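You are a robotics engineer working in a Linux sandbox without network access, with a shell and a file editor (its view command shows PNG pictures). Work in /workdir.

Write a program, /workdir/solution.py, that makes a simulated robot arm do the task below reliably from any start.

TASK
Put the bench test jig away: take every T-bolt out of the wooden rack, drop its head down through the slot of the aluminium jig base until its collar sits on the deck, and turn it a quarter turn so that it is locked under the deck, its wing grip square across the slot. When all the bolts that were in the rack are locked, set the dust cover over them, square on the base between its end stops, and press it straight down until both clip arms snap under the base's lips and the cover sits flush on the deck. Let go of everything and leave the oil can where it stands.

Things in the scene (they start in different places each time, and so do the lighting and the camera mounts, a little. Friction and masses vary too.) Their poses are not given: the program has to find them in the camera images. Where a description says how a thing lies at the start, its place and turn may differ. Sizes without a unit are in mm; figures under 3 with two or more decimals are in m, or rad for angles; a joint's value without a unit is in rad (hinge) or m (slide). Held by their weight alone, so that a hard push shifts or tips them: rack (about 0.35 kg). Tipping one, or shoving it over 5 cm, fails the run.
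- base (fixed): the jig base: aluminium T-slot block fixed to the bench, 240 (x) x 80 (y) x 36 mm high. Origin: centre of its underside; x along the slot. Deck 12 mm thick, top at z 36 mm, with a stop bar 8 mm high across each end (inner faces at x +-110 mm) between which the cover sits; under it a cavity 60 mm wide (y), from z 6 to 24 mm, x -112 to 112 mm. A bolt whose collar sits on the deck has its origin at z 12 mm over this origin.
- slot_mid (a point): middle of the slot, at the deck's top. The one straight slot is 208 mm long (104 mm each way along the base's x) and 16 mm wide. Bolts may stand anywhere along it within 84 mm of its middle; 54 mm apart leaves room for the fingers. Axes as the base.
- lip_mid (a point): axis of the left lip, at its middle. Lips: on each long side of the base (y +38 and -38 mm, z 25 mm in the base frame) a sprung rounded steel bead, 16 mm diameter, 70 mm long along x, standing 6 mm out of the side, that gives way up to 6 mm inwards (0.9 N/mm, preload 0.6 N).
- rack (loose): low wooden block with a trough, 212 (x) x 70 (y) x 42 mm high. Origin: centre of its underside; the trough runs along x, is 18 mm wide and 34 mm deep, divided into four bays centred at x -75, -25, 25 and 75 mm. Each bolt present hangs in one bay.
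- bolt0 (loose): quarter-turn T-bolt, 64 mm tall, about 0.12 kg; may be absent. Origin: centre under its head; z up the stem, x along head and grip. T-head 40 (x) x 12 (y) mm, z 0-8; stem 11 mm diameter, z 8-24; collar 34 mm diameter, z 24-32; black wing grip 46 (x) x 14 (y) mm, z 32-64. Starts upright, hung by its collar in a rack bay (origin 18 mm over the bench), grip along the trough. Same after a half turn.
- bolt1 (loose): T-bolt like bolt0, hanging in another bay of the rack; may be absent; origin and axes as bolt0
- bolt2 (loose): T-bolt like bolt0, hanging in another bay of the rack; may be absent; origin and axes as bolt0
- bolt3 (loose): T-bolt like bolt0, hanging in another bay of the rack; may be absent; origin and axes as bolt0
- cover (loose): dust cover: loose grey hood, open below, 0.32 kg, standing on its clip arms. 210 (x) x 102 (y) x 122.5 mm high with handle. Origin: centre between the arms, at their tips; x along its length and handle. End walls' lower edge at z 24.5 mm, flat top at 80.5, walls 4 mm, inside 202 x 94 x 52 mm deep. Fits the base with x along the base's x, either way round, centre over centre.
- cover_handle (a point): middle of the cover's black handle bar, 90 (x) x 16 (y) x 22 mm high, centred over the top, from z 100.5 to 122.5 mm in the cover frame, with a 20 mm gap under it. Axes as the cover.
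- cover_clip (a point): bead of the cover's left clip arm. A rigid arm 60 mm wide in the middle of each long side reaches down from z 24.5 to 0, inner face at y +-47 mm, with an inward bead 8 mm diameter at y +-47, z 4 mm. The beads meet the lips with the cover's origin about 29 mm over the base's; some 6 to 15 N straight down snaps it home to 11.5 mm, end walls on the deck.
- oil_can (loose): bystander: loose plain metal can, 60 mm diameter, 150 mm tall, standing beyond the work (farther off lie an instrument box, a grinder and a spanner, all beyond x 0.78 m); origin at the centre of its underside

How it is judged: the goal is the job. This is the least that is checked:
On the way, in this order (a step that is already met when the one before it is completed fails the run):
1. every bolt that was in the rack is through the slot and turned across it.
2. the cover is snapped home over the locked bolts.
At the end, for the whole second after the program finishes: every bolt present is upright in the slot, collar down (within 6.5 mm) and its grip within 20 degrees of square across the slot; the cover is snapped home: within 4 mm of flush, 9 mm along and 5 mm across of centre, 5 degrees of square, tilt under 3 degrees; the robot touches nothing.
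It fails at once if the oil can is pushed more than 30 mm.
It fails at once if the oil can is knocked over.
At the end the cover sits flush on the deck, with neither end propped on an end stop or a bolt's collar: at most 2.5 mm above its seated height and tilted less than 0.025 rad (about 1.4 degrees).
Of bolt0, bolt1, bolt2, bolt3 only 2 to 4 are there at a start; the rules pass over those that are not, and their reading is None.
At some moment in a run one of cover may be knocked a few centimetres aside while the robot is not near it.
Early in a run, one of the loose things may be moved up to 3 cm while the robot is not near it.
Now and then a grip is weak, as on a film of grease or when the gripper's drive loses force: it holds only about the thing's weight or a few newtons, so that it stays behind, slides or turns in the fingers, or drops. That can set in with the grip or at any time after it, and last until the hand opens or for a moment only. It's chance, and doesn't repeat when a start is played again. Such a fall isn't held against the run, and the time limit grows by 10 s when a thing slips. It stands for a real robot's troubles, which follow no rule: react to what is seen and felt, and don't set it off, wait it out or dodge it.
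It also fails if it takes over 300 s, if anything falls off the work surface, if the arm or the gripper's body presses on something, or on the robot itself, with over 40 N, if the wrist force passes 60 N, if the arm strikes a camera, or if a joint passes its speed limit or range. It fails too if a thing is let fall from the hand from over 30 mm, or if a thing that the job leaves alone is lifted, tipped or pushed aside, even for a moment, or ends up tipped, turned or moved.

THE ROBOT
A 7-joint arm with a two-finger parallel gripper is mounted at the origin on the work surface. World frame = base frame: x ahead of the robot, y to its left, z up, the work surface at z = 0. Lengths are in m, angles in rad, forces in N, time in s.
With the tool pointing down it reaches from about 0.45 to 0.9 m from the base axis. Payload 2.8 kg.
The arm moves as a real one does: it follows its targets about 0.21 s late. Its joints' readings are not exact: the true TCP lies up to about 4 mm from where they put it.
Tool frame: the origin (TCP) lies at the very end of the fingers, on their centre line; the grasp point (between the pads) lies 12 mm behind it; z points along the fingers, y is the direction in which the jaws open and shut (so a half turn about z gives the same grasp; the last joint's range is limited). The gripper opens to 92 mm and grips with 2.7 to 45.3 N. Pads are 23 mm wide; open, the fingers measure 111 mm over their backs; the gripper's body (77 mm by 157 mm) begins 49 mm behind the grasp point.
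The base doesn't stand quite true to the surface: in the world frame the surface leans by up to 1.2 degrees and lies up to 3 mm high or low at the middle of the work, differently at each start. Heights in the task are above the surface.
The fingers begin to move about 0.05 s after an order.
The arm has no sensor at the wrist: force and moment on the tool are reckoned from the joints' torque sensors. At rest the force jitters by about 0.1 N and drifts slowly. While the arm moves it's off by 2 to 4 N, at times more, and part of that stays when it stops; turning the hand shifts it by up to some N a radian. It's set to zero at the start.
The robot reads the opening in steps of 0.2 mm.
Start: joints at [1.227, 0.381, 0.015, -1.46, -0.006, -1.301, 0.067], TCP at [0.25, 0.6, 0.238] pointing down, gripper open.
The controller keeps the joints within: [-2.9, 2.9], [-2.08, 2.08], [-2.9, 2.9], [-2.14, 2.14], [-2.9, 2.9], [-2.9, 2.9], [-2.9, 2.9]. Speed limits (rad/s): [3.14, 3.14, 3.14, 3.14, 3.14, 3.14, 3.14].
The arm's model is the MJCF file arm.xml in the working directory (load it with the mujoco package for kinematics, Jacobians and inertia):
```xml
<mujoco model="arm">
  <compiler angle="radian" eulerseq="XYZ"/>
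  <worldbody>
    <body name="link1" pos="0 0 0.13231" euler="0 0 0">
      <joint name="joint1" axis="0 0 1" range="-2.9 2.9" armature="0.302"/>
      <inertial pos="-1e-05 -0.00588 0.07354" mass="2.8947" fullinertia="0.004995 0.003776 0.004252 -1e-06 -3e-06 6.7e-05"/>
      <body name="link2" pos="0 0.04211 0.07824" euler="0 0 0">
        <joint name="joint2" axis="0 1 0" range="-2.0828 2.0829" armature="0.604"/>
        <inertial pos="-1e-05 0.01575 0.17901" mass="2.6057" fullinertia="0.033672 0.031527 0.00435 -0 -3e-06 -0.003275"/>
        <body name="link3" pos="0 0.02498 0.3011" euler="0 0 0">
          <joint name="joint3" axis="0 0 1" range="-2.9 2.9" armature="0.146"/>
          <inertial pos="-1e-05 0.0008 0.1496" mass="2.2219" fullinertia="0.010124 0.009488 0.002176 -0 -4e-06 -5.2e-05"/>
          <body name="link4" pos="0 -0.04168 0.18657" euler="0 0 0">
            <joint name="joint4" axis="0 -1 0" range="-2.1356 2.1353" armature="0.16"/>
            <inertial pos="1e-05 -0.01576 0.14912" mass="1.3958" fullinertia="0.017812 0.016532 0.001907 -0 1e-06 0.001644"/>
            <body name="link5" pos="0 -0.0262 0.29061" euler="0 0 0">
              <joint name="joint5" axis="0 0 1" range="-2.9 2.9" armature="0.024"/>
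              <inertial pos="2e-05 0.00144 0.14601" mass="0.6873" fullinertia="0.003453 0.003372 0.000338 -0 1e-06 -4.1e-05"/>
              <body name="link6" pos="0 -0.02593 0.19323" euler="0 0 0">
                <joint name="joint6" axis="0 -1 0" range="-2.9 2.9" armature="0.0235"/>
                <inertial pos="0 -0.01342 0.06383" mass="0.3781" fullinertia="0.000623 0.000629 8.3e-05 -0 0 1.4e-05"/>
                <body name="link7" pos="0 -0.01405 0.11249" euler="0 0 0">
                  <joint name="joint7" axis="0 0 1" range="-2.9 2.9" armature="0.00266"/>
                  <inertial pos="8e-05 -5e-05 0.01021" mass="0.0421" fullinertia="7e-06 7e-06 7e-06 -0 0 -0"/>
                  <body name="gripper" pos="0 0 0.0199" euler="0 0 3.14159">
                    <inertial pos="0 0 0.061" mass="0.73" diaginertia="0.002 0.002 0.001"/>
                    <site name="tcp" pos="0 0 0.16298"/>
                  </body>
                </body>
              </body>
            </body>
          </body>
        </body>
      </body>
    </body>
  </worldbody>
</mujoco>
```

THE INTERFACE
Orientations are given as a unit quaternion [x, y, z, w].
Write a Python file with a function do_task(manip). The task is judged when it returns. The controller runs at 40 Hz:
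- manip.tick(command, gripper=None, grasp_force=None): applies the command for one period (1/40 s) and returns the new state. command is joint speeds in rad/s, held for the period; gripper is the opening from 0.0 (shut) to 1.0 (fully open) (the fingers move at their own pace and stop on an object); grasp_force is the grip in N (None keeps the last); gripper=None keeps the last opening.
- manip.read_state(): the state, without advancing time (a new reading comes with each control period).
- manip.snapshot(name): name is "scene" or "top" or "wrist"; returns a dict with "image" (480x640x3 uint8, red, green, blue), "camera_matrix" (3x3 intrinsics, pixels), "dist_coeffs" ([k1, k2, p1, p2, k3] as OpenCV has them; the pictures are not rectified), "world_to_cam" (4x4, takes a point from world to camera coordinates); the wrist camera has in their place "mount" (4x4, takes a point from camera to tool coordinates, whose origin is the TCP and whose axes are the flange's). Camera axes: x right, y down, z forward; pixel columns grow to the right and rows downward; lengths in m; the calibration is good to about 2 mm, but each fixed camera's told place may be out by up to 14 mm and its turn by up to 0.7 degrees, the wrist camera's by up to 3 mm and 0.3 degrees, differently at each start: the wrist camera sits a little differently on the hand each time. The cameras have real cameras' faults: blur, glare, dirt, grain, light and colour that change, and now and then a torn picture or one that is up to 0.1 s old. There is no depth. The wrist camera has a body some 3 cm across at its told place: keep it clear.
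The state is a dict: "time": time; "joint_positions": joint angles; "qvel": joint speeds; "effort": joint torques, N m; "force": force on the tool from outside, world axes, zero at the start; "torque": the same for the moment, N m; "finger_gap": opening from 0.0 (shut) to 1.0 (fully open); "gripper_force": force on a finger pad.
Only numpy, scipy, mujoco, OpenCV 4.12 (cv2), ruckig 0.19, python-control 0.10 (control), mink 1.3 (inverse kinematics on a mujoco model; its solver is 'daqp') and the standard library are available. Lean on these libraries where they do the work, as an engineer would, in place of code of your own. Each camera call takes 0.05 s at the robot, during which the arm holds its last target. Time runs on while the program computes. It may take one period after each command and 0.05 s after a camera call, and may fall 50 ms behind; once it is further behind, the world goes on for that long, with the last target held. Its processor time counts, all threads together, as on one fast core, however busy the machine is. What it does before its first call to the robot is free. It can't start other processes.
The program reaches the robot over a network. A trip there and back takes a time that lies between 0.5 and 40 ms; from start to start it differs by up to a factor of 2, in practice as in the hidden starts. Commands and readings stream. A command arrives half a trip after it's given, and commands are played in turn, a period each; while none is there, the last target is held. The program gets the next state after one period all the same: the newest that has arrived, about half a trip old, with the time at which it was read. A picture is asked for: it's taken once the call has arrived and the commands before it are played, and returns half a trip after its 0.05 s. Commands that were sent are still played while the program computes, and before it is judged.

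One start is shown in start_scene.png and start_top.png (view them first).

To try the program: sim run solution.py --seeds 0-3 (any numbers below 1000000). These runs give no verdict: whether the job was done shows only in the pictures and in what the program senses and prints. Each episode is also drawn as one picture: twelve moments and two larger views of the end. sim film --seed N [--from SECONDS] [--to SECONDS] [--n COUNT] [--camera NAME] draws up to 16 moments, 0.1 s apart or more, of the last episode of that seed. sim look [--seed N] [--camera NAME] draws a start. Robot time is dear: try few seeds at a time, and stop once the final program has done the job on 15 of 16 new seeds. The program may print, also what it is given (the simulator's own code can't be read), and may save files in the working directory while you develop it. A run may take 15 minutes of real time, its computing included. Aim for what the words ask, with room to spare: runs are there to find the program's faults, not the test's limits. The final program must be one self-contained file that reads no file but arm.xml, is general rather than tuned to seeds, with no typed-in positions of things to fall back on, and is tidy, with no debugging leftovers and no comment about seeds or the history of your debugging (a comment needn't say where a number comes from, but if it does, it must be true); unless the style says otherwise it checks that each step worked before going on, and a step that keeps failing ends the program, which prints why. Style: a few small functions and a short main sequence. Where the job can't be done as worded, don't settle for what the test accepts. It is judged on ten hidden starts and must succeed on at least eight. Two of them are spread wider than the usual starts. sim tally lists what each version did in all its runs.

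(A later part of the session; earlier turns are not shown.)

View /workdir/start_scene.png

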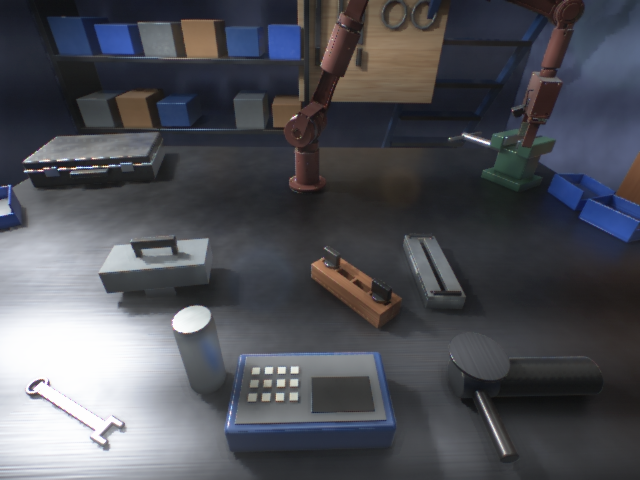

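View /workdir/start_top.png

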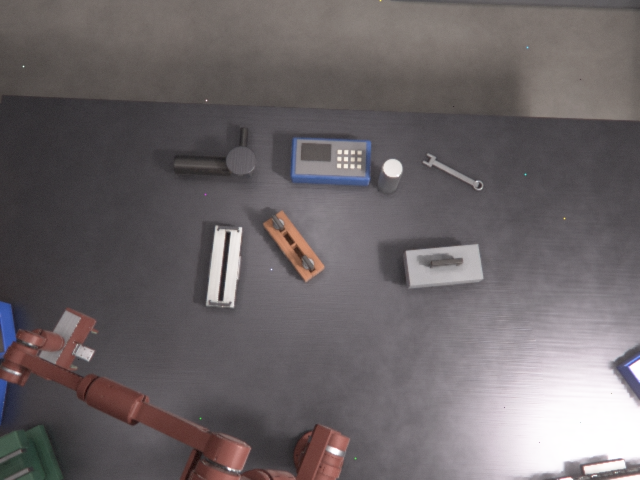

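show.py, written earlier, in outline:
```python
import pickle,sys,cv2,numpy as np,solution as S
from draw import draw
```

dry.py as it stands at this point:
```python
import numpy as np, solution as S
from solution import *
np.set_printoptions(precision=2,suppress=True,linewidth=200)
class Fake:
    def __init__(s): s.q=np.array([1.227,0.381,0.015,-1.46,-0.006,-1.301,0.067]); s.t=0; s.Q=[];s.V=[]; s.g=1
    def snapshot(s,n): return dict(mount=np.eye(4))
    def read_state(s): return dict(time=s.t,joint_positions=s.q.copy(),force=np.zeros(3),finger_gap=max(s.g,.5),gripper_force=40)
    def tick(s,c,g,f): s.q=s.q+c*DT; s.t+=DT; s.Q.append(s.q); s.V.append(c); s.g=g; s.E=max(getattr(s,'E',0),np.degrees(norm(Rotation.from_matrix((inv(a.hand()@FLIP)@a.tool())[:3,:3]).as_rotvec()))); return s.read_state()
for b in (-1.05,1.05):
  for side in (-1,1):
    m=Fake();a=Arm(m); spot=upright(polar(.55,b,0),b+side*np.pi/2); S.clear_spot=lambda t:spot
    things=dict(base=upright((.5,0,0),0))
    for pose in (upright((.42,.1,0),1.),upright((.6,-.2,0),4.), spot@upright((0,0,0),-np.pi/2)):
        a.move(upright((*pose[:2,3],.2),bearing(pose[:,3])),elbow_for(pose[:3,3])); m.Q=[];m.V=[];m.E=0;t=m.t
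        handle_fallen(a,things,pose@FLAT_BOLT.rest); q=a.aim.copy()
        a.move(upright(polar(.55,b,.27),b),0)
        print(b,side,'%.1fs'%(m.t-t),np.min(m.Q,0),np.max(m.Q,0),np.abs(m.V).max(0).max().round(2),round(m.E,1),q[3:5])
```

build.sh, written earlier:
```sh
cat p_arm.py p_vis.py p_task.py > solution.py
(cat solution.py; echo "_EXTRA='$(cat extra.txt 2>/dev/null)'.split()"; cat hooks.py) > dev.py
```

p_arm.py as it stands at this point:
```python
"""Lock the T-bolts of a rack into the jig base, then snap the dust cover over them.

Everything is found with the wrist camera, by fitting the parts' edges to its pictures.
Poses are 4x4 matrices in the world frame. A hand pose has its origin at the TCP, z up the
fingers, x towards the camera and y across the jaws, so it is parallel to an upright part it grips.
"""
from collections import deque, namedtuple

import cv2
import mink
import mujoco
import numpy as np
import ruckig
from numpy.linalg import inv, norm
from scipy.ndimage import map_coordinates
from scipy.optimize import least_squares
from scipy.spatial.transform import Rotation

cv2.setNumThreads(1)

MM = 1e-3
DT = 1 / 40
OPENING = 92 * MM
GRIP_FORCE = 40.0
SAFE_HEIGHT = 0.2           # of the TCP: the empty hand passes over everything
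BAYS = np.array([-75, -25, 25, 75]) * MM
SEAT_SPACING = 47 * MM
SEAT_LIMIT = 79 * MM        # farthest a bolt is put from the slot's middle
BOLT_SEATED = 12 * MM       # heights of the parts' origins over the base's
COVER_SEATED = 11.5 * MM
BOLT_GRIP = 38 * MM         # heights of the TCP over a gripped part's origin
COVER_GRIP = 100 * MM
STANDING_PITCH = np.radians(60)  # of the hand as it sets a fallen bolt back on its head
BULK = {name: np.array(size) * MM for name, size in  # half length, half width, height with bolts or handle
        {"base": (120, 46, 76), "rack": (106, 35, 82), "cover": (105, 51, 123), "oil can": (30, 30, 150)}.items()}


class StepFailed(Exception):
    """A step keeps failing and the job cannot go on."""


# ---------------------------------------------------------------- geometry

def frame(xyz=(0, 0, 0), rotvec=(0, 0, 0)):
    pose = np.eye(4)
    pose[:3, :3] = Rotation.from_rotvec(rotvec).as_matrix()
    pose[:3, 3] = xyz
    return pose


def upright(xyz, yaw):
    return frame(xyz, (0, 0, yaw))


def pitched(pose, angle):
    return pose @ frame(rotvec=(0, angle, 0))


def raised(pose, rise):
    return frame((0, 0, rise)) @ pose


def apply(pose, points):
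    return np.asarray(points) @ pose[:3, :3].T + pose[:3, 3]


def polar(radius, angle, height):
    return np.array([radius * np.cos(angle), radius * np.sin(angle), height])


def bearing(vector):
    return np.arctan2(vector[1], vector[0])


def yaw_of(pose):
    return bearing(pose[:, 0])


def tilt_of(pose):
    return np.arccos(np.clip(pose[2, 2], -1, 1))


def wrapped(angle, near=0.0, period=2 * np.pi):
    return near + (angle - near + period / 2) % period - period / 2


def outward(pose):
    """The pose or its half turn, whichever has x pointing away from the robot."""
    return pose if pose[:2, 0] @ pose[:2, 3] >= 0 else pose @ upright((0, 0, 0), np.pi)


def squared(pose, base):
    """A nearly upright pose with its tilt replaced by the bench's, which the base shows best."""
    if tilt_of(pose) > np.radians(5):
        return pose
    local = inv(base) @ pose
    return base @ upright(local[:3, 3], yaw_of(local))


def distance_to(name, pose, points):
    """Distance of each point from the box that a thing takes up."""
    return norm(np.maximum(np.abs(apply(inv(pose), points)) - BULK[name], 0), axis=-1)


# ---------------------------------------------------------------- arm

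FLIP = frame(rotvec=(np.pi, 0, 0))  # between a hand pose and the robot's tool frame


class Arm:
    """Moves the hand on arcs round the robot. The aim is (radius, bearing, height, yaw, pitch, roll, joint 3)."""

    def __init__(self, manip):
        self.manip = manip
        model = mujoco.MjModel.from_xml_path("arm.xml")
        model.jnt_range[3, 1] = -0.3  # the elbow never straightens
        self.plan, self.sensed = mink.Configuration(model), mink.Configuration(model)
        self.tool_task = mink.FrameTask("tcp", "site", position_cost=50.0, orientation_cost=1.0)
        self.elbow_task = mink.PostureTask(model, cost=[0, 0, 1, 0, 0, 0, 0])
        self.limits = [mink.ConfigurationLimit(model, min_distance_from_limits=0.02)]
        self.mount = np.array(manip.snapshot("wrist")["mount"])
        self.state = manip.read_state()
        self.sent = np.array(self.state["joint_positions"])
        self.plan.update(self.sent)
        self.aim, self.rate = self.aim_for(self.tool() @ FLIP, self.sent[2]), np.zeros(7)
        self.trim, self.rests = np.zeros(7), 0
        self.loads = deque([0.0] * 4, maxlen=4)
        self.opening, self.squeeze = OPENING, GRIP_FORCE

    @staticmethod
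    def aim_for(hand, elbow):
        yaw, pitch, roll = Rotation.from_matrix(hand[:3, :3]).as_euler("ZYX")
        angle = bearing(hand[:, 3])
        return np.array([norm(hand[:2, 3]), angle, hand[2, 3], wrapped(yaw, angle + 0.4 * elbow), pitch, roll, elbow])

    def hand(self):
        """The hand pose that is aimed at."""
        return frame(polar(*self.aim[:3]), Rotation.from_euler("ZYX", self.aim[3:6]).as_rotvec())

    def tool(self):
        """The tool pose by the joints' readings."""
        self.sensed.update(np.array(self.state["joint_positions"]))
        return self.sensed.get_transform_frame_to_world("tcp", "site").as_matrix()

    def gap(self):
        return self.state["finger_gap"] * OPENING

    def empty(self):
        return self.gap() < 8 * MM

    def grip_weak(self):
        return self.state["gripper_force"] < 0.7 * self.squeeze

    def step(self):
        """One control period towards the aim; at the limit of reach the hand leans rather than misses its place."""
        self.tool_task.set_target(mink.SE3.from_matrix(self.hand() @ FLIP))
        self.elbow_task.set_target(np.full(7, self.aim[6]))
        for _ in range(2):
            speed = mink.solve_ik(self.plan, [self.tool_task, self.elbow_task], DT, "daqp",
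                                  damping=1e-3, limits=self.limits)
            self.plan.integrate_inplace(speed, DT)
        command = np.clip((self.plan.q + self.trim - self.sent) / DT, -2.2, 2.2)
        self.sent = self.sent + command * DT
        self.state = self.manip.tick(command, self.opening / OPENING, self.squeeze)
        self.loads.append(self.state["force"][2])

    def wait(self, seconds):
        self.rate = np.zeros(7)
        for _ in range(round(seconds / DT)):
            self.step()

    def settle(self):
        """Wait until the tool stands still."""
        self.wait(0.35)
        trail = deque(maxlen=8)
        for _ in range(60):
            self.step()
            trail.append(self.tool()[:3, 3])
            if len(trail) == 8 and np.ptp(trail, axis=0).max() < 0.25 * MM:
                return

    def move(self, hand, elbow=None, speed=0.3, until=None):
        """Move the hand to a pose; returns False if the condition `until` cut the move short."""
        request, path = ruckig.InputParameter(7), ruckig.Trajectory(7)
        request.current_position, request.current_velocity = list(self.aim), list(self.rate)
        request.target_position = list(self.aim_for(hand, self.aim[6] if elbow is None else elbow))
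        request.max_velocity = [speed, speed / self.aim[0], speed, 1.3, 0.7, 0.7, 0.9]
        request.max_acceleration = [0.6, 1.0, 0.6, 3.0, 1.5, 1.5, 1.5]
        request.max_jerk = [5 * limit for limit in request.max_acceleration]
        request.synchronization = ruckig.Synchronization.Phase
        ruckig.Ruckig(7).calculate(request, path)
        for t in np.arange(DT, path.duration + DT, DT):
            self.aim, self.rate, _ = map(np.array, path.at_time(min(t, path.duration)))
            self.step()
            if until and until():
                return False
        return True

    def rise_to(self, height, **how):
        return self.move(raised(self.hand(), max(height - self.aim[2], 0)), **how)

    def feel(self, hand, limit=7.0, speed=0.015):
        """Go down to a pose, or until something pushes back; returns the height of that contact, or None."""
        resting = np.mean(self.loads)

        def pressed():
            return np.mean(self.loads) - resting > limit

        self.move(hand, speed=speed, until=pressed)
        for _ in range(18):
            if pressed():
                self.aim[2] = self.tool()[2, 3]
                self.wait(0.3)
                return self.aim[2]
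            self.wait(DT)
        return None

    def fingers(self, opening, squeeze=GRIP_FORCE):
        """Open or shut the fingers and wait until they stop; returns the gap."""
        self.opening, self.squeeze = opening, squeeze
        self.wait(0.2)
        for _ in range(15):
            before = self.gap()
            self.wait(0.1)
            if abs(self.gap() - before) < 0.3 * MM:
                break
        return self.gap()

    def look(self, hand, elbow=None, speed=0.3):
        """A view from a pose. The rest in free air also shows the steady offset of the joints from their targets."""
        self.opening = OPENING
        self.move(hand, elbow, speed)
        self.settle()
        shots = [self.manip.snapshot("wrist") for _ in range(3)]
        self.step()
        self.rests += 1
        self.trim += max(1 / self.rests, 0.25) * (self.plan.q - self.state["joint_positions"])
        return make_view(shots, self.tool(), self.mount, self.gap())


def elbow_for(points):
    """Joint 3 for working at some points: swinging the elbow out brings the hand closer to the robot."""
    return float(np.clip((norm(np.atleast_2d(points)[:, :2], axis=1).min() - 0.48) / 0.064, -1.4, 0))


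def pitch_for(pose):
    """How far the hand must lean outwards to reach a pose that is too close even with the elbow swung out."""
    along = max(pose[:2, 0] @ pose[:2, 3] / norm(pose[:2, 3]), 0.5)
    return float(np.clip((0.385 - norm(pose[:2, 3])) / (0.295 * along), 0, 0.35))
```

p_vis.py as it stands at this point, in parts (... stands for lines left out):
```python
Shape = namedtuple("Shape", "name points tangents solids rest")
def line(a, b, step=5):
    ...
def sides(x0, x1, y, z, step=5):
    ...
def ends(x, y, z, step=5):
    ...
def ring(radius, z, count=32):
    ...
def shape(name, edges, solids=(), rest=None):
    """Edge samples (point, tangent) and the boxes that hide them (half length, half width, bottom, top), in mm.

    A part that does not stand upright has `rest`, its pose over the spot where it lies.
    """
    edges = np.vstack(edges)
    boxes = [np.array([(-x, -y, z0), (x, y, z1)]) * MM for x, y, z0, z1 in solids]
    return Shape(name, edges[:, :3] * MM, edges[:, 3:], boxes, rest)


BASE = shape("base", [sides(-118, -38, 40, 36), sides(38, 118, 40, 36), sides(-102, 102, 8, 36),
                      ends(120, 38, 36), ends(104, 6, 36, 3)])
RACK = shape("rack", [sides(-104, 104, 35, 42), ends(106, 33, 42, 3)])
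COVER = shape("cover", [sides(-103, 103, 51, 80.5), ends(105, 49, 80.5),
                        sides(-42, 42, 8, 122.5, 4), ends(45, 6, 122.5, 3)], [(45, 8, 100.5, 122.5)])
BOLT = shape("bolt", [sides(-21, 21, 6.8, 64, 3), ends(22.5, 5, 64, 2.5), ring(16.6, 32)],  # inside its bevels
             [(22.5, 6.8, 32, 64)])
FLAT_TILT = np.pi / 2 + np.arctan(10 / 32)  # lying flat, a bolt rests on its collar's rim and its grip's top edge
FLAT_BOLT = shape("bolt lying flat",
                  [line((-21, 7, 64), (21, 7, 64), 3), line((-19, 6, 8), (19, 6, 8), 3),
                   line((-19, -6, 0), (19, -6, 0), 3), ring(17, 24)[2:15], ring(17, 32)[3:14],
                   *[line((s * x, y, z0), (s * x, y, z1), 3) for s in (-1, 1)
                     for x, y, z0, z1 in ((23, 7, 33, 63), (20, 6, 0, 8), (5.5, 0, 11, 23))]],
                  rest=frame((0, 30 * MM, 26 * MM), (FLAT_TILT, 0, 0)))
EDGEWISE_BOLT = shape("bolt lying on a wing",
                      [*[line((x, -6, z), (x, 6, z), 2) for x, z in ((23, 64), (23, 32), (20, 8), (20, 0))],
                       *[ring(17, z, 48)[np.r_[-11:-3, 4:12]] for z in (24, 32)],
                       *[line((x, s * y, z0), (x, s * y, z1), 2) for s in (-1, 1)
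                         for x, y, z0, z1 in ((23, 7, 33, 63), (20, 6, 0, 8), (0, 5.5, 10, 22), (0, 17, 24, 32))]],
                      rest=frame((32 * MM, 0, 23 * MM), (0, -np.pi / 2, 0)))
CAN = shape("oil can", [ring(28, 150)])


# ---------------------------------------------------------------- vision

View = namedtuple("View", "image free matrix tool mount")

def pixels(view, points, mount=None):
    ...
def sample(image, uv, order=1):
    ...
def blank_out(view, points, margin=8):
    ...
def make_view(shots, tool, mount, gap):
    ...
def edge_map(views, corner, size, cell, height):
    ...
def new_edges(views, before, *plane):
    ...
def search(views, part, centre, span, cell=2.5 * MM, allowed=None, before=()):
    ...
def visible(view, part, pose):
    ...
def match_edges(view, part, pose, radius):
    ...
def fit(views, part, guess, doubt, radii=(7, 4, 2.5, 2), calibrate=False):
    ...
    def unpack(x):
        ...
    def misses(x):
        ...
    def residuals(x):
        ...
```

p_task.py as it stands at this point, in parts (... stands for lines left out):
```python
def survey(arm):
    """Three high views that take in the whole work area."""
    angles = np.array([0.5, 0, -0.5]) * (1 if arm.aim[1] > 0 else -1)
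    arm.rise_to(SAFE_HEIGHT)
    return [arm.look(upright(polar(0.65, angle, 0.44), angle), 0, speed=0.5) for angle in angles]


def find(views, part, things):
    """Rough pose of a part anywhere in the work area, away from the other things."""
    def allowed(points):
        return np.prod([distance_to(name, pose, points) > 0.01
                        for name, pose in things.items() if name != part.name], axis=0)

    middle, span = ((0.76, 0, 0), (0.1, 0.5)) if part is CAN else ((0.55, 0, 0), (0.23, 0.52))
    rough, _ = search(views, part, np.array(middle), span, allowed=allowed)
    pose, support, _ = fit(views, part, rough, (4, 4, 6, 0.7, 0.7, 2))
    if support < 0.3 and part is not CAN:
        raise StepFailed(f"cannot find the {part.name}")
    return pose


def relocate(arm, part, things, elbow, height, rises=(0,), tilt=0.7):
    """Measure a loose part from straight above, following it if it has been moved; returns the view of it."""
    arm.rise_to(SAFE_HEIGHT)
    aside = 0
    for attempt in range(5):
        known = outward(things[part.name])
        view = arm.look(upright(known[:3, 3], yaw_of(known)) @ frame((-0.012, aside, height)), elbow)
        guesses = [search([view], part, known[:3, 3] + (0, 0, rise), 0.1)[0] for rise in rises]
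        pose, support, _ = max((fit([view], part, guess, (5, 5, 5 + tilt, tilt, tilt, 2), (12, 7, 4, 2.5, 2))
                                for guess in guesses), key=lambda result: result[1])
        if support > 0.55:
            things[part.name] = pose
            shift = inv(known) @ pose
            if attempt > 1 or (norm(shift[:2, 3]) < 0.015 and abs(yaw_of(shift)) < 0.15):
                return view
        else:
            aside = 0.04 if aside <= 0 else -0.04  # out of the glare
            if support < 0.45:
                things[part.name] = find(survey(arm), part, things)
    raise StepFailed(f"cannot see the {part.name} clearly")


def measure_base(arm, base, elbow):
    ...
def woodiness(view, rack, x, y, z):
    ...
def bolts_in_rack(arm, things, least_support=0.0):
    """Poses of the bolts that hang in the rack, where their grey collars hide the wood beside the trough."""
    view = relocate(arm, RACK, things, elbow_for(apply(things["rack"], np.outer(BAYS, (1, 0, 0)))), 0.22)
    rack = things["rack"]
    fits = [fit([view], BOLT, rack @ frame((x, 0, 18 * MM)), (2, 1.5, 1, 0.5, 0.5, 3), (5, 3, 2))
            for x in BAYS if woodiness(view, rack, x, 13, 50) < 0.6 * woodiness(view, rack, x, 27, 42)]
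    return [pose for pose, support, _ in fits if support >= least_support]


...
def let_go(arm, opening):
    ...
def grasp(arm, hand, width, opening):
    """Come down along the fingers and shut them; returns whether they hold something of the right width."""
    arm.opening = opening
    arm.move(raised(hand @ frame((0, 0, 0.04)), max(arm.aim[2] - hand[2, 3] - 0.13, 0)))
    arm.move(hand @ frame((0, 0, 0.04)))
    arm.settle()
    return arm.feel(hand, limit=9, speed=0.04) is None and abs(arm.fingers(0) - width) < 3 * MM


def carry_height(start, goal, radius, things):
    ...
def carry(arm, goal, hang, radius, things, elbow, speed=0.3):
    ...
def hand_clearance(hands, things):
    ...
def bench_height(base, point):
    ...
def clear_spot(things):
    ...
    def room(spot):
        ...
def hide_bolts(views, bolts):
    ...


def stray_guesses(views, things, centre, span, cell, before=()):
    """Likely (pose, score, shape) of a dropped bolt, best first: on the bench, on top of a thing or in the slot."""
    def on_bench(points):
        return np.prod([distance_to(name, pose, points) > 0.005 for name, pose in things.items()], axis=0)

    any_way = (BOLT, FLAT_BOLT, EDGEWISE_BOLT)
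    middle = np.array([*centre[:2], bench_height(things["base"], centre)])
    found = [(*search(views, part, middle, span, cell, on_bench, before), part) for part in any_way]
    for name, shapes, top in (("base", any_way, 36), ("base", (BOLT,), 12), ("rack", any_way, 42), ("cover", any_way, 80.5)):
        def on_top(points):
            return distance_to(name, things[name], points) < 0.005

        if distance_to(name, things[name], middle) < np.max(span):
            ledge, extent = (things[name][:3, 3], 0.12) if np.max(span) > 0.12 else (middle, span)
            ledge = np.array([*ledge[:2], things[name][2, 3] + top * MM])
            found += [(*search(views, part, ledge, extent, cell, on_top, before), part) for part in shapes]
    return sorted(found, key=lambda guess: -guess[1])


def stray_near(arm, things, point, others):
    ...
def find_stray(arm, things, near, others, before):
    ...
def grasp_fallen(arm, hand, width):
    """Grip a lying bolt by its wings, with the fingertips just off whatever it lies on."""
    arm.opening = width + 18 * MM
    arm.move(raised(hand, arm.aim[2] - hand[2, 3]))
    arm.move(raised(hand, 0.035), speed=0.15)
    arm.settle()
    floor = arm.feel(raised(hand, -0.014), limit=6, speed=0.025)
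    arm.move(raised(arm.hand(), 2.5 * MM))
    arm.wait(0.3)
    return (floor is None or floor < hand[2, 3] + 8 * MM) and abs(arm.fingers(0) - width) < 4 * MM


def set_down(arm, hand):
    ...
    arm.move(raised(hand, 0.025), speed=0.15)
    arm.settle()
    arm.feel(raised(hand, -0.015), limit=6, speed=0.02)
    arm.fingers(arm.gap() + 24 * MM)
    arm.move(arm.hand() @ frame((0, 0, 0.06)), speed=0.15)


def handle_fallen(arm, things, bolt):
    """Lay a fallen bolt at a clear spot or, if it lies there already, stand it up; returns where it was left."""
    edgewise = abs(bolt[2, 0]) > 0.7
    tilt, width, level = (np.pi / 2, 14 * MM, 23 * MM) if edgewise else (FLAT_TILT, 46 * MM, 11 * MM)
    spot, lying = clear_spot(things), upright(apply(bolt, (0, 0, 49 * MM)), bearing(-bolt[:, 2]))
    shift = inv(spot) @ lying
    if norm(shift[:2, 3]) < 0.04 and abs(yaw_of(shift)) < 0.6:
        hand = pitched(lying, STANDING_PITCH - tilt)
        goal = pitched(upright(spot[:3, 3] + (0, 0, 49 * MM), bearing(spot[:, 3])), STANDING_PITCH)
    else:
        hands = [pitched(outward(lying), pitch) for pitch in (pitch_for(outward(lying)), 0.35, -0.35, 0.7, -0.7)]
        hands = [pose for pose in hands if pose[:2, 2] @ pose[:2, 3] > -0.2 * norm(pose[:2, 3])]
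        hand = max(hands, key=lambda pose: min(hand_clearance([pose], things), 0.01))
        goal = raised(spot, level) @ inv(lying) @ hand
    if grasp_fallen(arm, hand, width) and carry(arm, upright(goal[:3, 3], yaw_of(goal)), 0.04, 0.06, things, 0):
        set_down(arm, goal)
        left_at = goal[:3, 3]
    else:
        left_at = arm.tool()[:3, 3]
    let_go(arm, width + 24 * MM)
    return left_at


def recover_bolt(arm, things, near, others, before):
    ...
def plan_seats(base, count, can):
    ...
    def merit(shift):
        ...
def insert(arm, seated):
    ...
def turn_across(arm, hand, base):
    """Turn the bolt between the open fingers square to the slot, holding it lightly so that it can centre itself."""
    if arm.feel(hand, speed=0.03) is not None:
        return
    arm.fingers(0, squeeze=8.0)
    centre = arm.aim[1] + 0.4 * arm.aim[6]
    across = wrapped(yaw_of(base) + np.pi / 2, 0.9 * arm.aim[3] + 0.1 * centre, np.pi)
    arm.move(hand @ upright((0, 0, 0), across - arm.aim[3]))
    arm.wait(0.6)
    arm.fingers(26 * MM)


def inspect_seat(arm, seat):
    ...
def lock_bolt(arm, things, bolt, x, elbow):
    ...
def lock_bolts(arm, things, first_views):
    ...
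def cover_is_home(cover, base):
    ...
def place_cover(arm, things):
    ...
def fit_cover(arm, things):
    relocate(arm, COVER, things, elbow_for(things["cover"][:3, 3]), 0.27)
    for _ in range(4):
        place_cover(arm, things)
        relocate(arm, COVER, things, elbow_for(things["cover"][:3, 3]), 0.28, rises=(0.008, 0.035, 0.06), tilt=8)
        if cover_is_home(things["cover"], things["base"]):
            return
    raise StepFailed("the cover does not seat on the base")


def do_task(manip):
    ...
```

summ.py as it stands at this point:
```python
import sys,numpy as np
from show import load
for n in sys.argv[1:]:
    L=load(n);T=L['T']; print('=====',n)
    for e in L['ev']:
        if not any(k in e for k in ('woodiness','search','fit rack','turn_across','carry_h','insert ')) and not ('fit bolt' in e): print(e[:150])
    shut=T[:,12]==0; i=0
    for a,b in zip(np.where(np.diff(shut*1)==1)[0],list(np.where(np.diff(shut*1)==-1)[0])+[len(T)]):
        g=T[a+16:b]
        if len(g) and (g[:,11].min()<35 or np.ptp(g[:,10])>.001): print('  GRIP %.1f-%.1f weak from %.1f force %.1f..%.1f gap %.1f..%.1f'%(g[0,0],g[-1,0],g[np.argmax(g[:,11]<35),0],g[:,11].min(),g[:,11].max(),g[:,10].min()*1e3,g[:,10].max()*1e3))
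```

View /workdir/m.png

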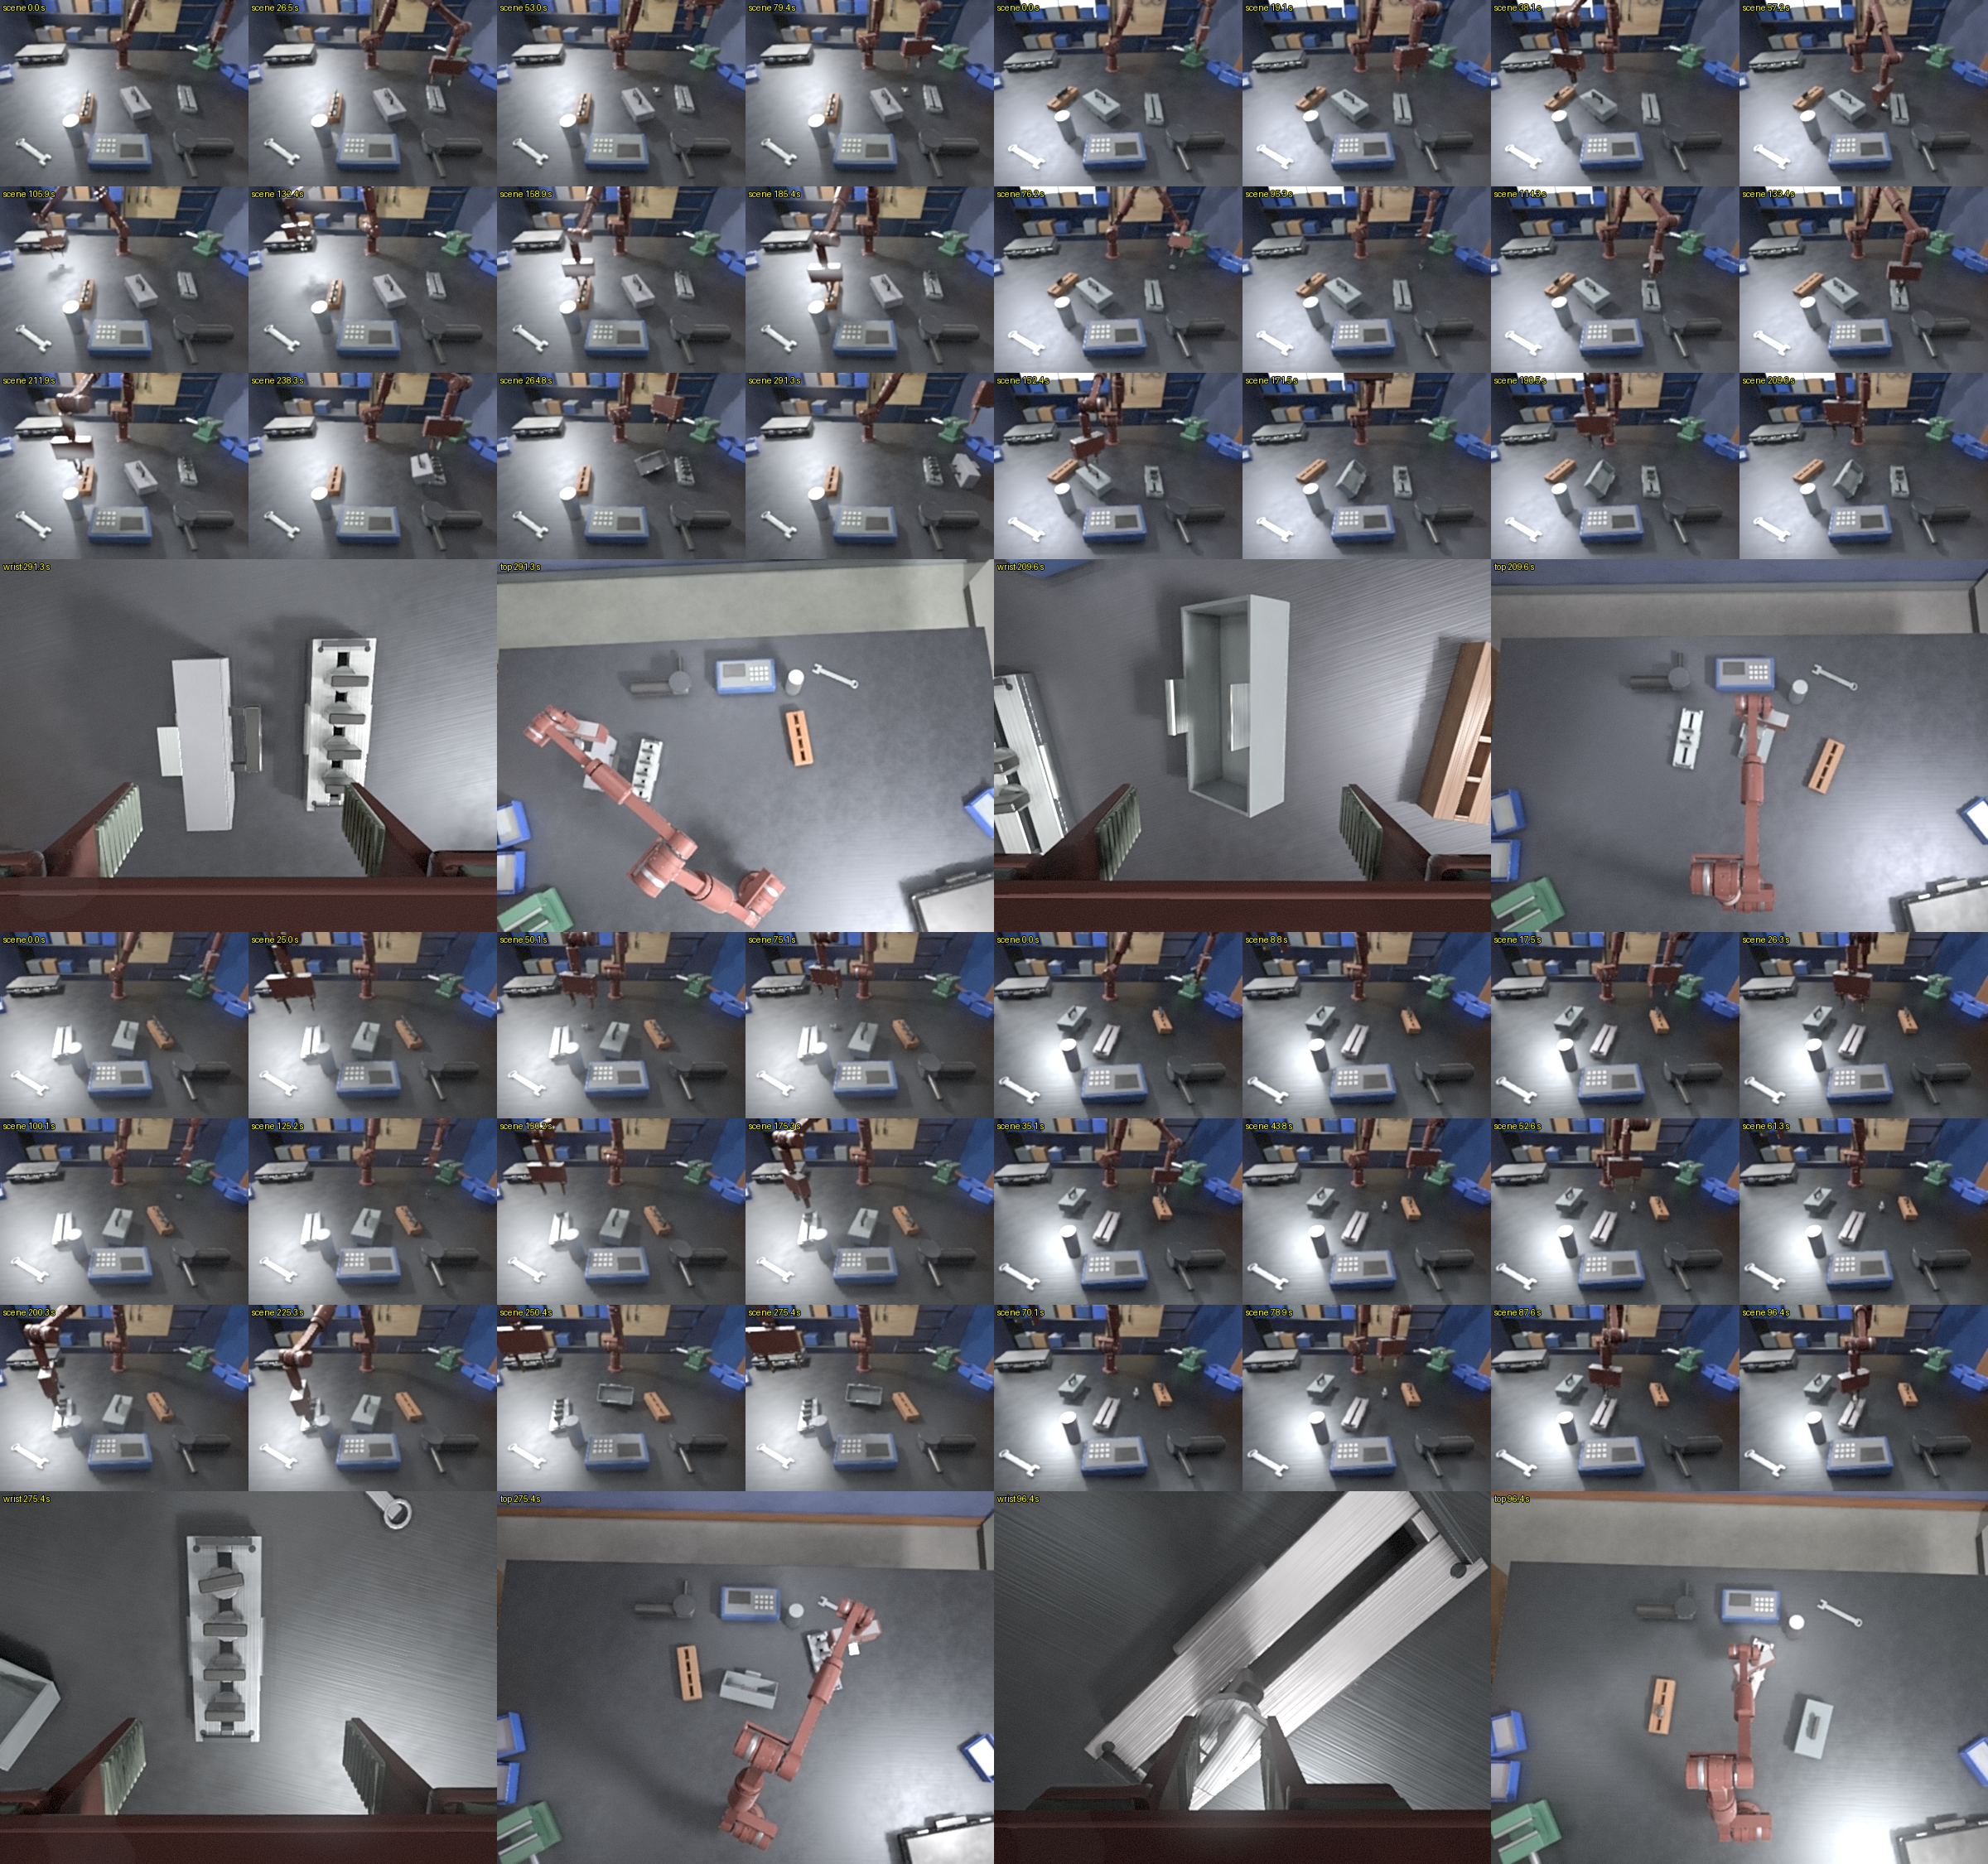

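```bash
cd /workdir; python - <<'E'
from show import *
import matplotlib.pyplot as plt
f,A=plt.subplots(3,4,figsize=(20,10))
for k,(n,a,b) in enumerate([('bda7',92,97),('2cd4',143,148),('4077',170,175),('8855',148.5,153.5)]):
    T=load(n)['T'];T=T[(T[:,0]>a)&(T[:,0]<b)];t=T[:,0]
    A[0,k].plot(t,T[:,19]);A[1,k].plot(t,T[:,20:23]);A[2,k].plot(t,T[:,10]*1e3,t,T[:,11])
[x.grid() for x in A.flat];plt.tight_layout();plt.savefig('m2.png')
E
python summ.py 2cd4 c297 4077 8855 | grep -e GRIP -e ===
```

View /workdir/m2.png

```text
===== 2cd4
  GRIP 39.0-39.3 weak from 39.0 force 0.0..0.0 gap 0.4..0.4
  GRIP 143.6-145.9 weak from 143.6 force 8.0..8.0 gap 14.0..14.0
  GRIP 169.6-171.9 weak from 169.6 force 8.0..8.0 gap 14.0..14.0
  GRIP 195.4-197.7 weak from 195.4 force 8.0..8.0 gap 14.0..14.0
  GRIP 221.0-223.3 weak from 221.0 force 8.0..8.0 gap 14.0..14.0
  GRIP 238.8-239.0 weak from 238.8 force 0.0..0.0 gap 0.4..0.4
  GRIP 260.3-260.4 weak from 260.3 force 0.0..0.0 gap 0.4..0.7
  GRIP 270.0-272.8 weak from 270.3 force 34.1..39.7 gap 8.1..17.4
===== c297
  GRIP 39.1-39.4 weak from 39.1 force 0.0..0.0 gap 0.4..0.4
  GRIP 110.8-113.1 weak from 110.8 force 8.0..8.0 gap 14.0..14.0
  GRIP 136.3-138.7 weak from 136.3 force 8.0..8.0 gap 14.0..14.0
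  GRIP 157.9-158.2 weak from 157.9 force 0.0..0.0 gap 0.4..0.4
===== 4077
  GRIP 39.9-40.1 weak from 39.9 force 0.0..0.0 gap 0.4..0.4
  GRIP 144.9-147.2 weak from 144.9 force 8.0..8.0 gap 14.0..14.0
  GRIP 170.6-172.9 weak from 170.6 force 8.0..8.0 gap 14.0..14.0
  GRIP 196.1-198.4 weak from 196.1 force 8.0..8.0 gap 14.0..14.0
  GRIP 222.0-224.4 weak from 222.0 force 8.0..8.0 gap 14.0..14.0
  GRIP 240.7-240.9 weak from 240.7 force 0.0..0.0 gap 0.4..0.4
  GRIP 255.1-255.2 weak from 255.1 force 19.5..24.1 gap 0.7..1.3
===== 8855
  GRIP 37.8-38.1 weak from 37.8 force 0.0..0.0 gap 0.4..0.4
  GRIP 125.3-127.6 weak from 125.3 force 8.0..8.0 gap 14.0..14.0
  GRIP 149.1-151.4 weak from 149.1 force 8.0..8.0 gap 14.0..14.0
  GRIP 164.2-166.8 weak from 165.1 force 8.1..40.0 gap 14.0..14.0
  GRIP 183.9-186.2 weak from 183.9 force 8.0..8.0 gap 14.0..14.0
  GRIP 204.6-204.9 weak from 204.6 force 0.0..0.0 gap 0.4..0.4
```

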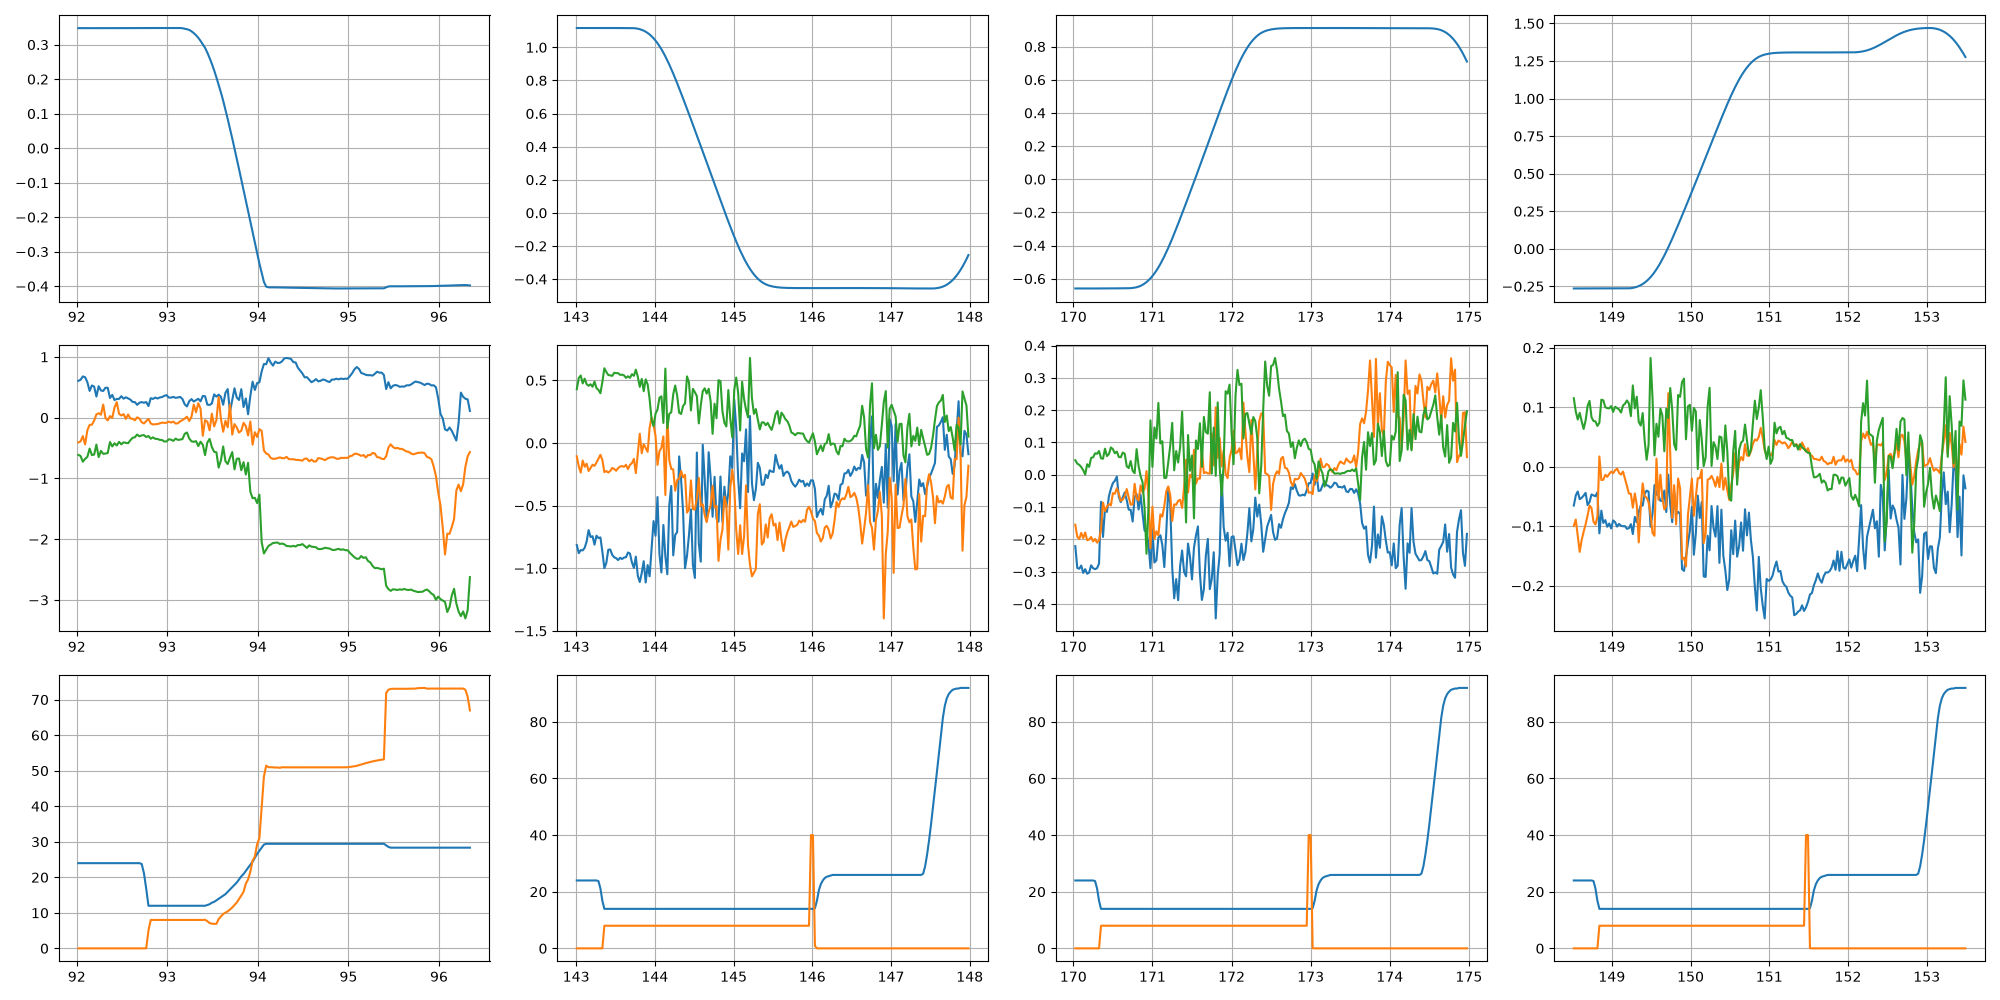

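```bash
cd /workdir; python - <<'E'
def sub(s,a,b):
    assert a in s,a
    return s.replace(a,b)
s=open('p_arm.py').read()
s=sub(s,'''    def fingers(self, opening, squeeze=GRIP_FORCE):
        """Open or shut the fingers and wait until they stop; returns the gap."""
        self.opening, self.squeeze = opening, squeeze
''','''    def shut(self, squeeze=GRIP_FORCE):
        self.squeeze = squeeze
        return self.fingers(0)

    def fingers(self, opening):
        """Move the fingers and wait until they stop; returns the gap."""
        self.opening = opening
''')
s=sub(s,"request.max_acceleration = [0.6, 1.0, 0.6, 3.0, 1.5, 1.5, 1.5]","push = max(2 * speed, 0.6)\n        request.max_acceleration = [push, push / 0.6, push, 3.0, 1.5, 1.5, 1.5]")
s=sub(s,"def look(self, hand, elbow=None, speed=0.3):","def look(self, hand, elbow=None):")
s=sub(s,"self.move(hand, elbow, speed)\n        self.settle()","self.move(hand, elbow, speed=0.45)\n        self.settle()")
open('p_arm.py','w').write(s)
s=open('p_vis.py').read()
s=sub(s,"CAN = shape",'''INVERTED_BOLT = shape("bolt upside down", [sides(-18, 18, 5.8, 0, 3), ends(19.5, 4, 0, 2), ring(16.6, 24)],
                      [(19.5, 5.8, 0, 8)], rest=frame((0, 0, 64 * MM), (np.pi, 0, 0)))
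CAN = shape''')
open('p_vis.py','w').write(s)
s=open('p_task.py').read()
s=sub(s,"angle), 0, speed=0.5)","angle), 0)")
s=sub(s,"((0.55, 0, 0), (0.23, 0.52))","((0.53, 0, 0), (0.25, 0.54))")
s=sub(s,"abs(arm.fingers(0) - width) < 3 * MM","abs(arm.shut() - width) < 1.5 * MM")
s=sub(s,"abs(arm.fingers(0) - width) < 4 * MM","abs(arm.shut() - width) < 4 * MM")
s=sub(s,'''    arm.fingers(0, squeeze=8.0)
''','''    arm.shut(squeeze=8.0)
''')
s=sub(s,'''    arm.move(hand @ upright((0, 0, 0), across - arm.aim[3]))
''','''    if not arm.move(hand @ upright((0, 0, 0), across - arm.aim[3]), until=lambda: arm.gap() > 19 * MM):
        arm.move(hand)  # the bolt is jammed and prises the fingers apart
''')
s=sub(s,"any_way = (BOLT, FLAT_BOLT, EDGEWISE_BOLT)","any_way = (BOLT, FLAT_BOLT, EDGEWISE_BOLT, INVERTED_BOLT)")
a=s.index("def handle_fallen");b=s.index("    if grasp_fallen(arm")
s=s[:a]+'''def plan_regrasp(things, bolt):
    """The next move towards getting a fallen bolt upright: (hand pose to grip it, width, hand pose to set it down).

    An upside-down bolt is tipped over, a lying one is laid at a clear spot, and one that lies there is stood up.
    """
    spot = clear_spot(things)
    leaning = pitched(upright(spot[:3, 3] + (0, 0, 49 * MM), bearing(spot[:, 3])), STANDING_PITCH)
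    if tilt_of(bolt) > np.radians(150):
        return outward(upright(apply(bolt, (0, 0, 4 * MM)), yaw_of(bolt))), 12 * MM, leaning
    edgewise = abs(bolt[2, 0]) > 0.7
    tilt, width, level = (np.pi / 2, 14 * MM, 23 * MM) if edgewise else (FLAT_TILT, 46 * MM, 11 * MM)
    lying = upright(apply(bolt, (0, 0, 49 * MM)), bearing(-bolt[:, 2]))
    shift = inv(spot) @ lying
    if norm(shift[:2, 3]) < 0.04 and abs(yaw_of(shift)) < 0.6:
        return pitched(lying, STANDING_PITCH - tilt), width, leaning
    hands = [pitched(outward(lying), pitch) for pitch in (pitch_for(outward(lying)), 0.35, -0.35, 0.7, -0.7)]
    hands = [hand for hand in hands if hand[:2, 2] @ hand[:2, 3] > -0.2 * norm(hand[:2, 3])]  # none leaning inwards
    hand = max(hands, key=lambda pose: min(hand_clearance([pose], things), 0.01))
    return hand, width, raised(spot, level) @ inv(lying) @ hand


def handle_fallen(arm, things, bolt):
    """Make one move with a fallen bolt; returns where it was left."""
    hand, width, goal = plan_regrasp(things, bolt)
'''+s[b:]
s=sub(s,"0.04, 0.06, things, 0)","0.05, 0.06, things, 0)")
s=sub(s,'''    aside = 0
    for attempt in range(5):
        known = outward(things[part.name])
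        view = arm.look(upright(known[:3, 3], yaw_of(known)) @ frame((-0.012, aside, height)), elbow)
        guesses = [search([view], part, known[:3, 3] + (0, 0, rise), 0.1)[0] for rise in rises]
''','''    aside, floor = 0, things[part.name][2, 3]
    for attempt in range(5):
        known = outward(upright((*things[part.name][:2, 3], floor), yaw_of(things[part.name])))
        view = arm.look(known @ frame((-0.012, aside, height)), elbow_for(apply(known, np.outer(working, (1, 0, 0)))))
        guesses = [search([view], part, known[:3, 3] + (0, 0, rise), 0.1)[0] for rise in rises]
''')
s=sub(s,"        if support > 0.55:\n            things","        if support > (0.6 if tilt_of(pose) < np.radians(3) else 0.8):\n            things")
s=sub(s,"            if support < 0.45:","            if support < 0.45 or attempt == 1:")
s=sub(s,'''def relocate(arm, part, things, elbow, height, rises=(0,), tilt=0.7):
    """Measure a loose part from straight above, following it if it has been moved; returns the view of it."""''','''def relocate(arm, part, things, height, working=(0,), rises=(0,), tilt=0.7):
    """Measure a loose part from straight above, following it if it has been moved; returns the view of it.

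    The arm takes the posture it needs for the `working` places along the part, so that its errors stay the same.
    """''')
s=sub(s,'''relocate(arm, RACK, things, elbow_for(apply(things["rack"], np.outer(BAYS, (1, 0, 0)))), 0.22)''','relocate(arm, RACK, things, 0.22, working=BAYS)')
s=s.replace('''elbow_for(things["cover"][:3, 3]), 0.2''','0.2')
open('p_task.py','w').write(s)
s=open('summ.py').read()
s=s.replace("g[:,11].min()<35 or","(g[:,11].min()<35 and abs(g[:,11].max()-8)>.5) or").replace("'insert ')","'insert ','feel','inspect','clear_spot','fit oil','grasp  -> True','carry  -> True')").replace("e[:150]","e[:125]")
open('summ.py','w').write(s)
E
sh build.sh; python dry.py | head -3; sim run dev.py --seeds 0-7 | grep -v drawn
```

```text
-1.05 -1 19.9s [-0.98  0.11 -0.75 -2.05 -0.   -1.31 -1.5 ] [ 1.07  0.56  0.   -1.67  0.57 -0.75  0.8 ] 1.3 1.9 [0.52 0.  ]
-1.05 -1 18.8s [-0.98  0.17 -0.   -1.93 -0.   -1.31  0.06] [-0.25  0.57  0.   -1.55  0.   -0.75  1.64] 1.3 1.9 [-2.62  0.  ]
-1.05 -1 20.7s [-1.    0.09 -0.   -2.08 -0.8  -2.31  0.04] [-0.6   1.08  0.   -0.93  0.06 -0.73  2.58] 2.2 11.8 [-1.05  1.05]
seed 0: ran (149.27 s, 8.4 s of it while the program computed)
  peaks (forces smoothed over 0.04 s; joint_speed as a share of its limit): {'wrist_N': 24.28, 'joint_speed': 0.45}
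  printed:
    Done: the bolts are locked and the cover is home.
    log data/r9ed5.pkl
seed 1: ran (126.16 s, 7.81 s of it while the program computed)
  peaks (forces smoothed over 0.04 s; joint_speed as a share of its limit): {'wrist_N': 24.09, 'joint_speed': 0.67}
  printed:
    Done: the bolts are locked and the cover is home.
    log data/ra217.pkl
seed 2: ran (96.52 s, 7.18 s of it while the program computed)
  peaks (forces smoothed over 0.04 s; joint_speed as a share of its limit): {'wrist_N': 28.15, 'joint_speed': 0.43}
  printed:
    Done: the bolts are locked and the cover is home.
    log data/r3e1a.pkl
seed 3: ran (130.14 s, 7.72 s of it while the program computed)
  peaks (forces smoothed over 0.04 s; joint_speed as a share of its limit): {'wrist_N': 25.35, 'joint_speed': 0.62}
  printed:
    Done: the bolts are locked and the cover is home.
    log data/r2b88.pkl
seed 4: ran (116.99 s, 7.36 s of it while the program computed)
  peaks (forces smoothed over 0.04 s; joint_speed as a share of its limit): {'wrist_N': 24.88, 'joint_speed': 0.44}
  printed:
    Done: the bolts are locked and the cover is home.
    log data/rca6e.pkl
seed 5: ran (158.33 s, 8.74 s of it while the program computed)
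  peaks (forces smoothed over 0.04 s; joint_speed as a share of its limit): {'wrist_N': 23.72, 'joint_speed': 0.43}
  printed:
    Done: the bolts are locked and the cover is home.
    log data/rff88.pkl
seed 6: ran (109.53 s, 7.85 s of it while the program computed)
  peaks (forces smoothed over 0.04 s; joint_speed as a share of its limit): {'wrist_N': 23.26, 'joint_speed': 0.44}
  printed:
    Done: the bolts are locked and the cover is home.
    log data/rfad5.pkl
seed 7: ran (135.32 s, 8.31 s of it while the program computed)
  peaks (forces smoothed over 0.04 s; joint_speed as a share of its limit): {'wrist_N': 29.21, 'joint_speed': 0.44}
  printed:
    Done: the bolts are locked and the cover is home.
    log data/reef7.pkl
8 run
```

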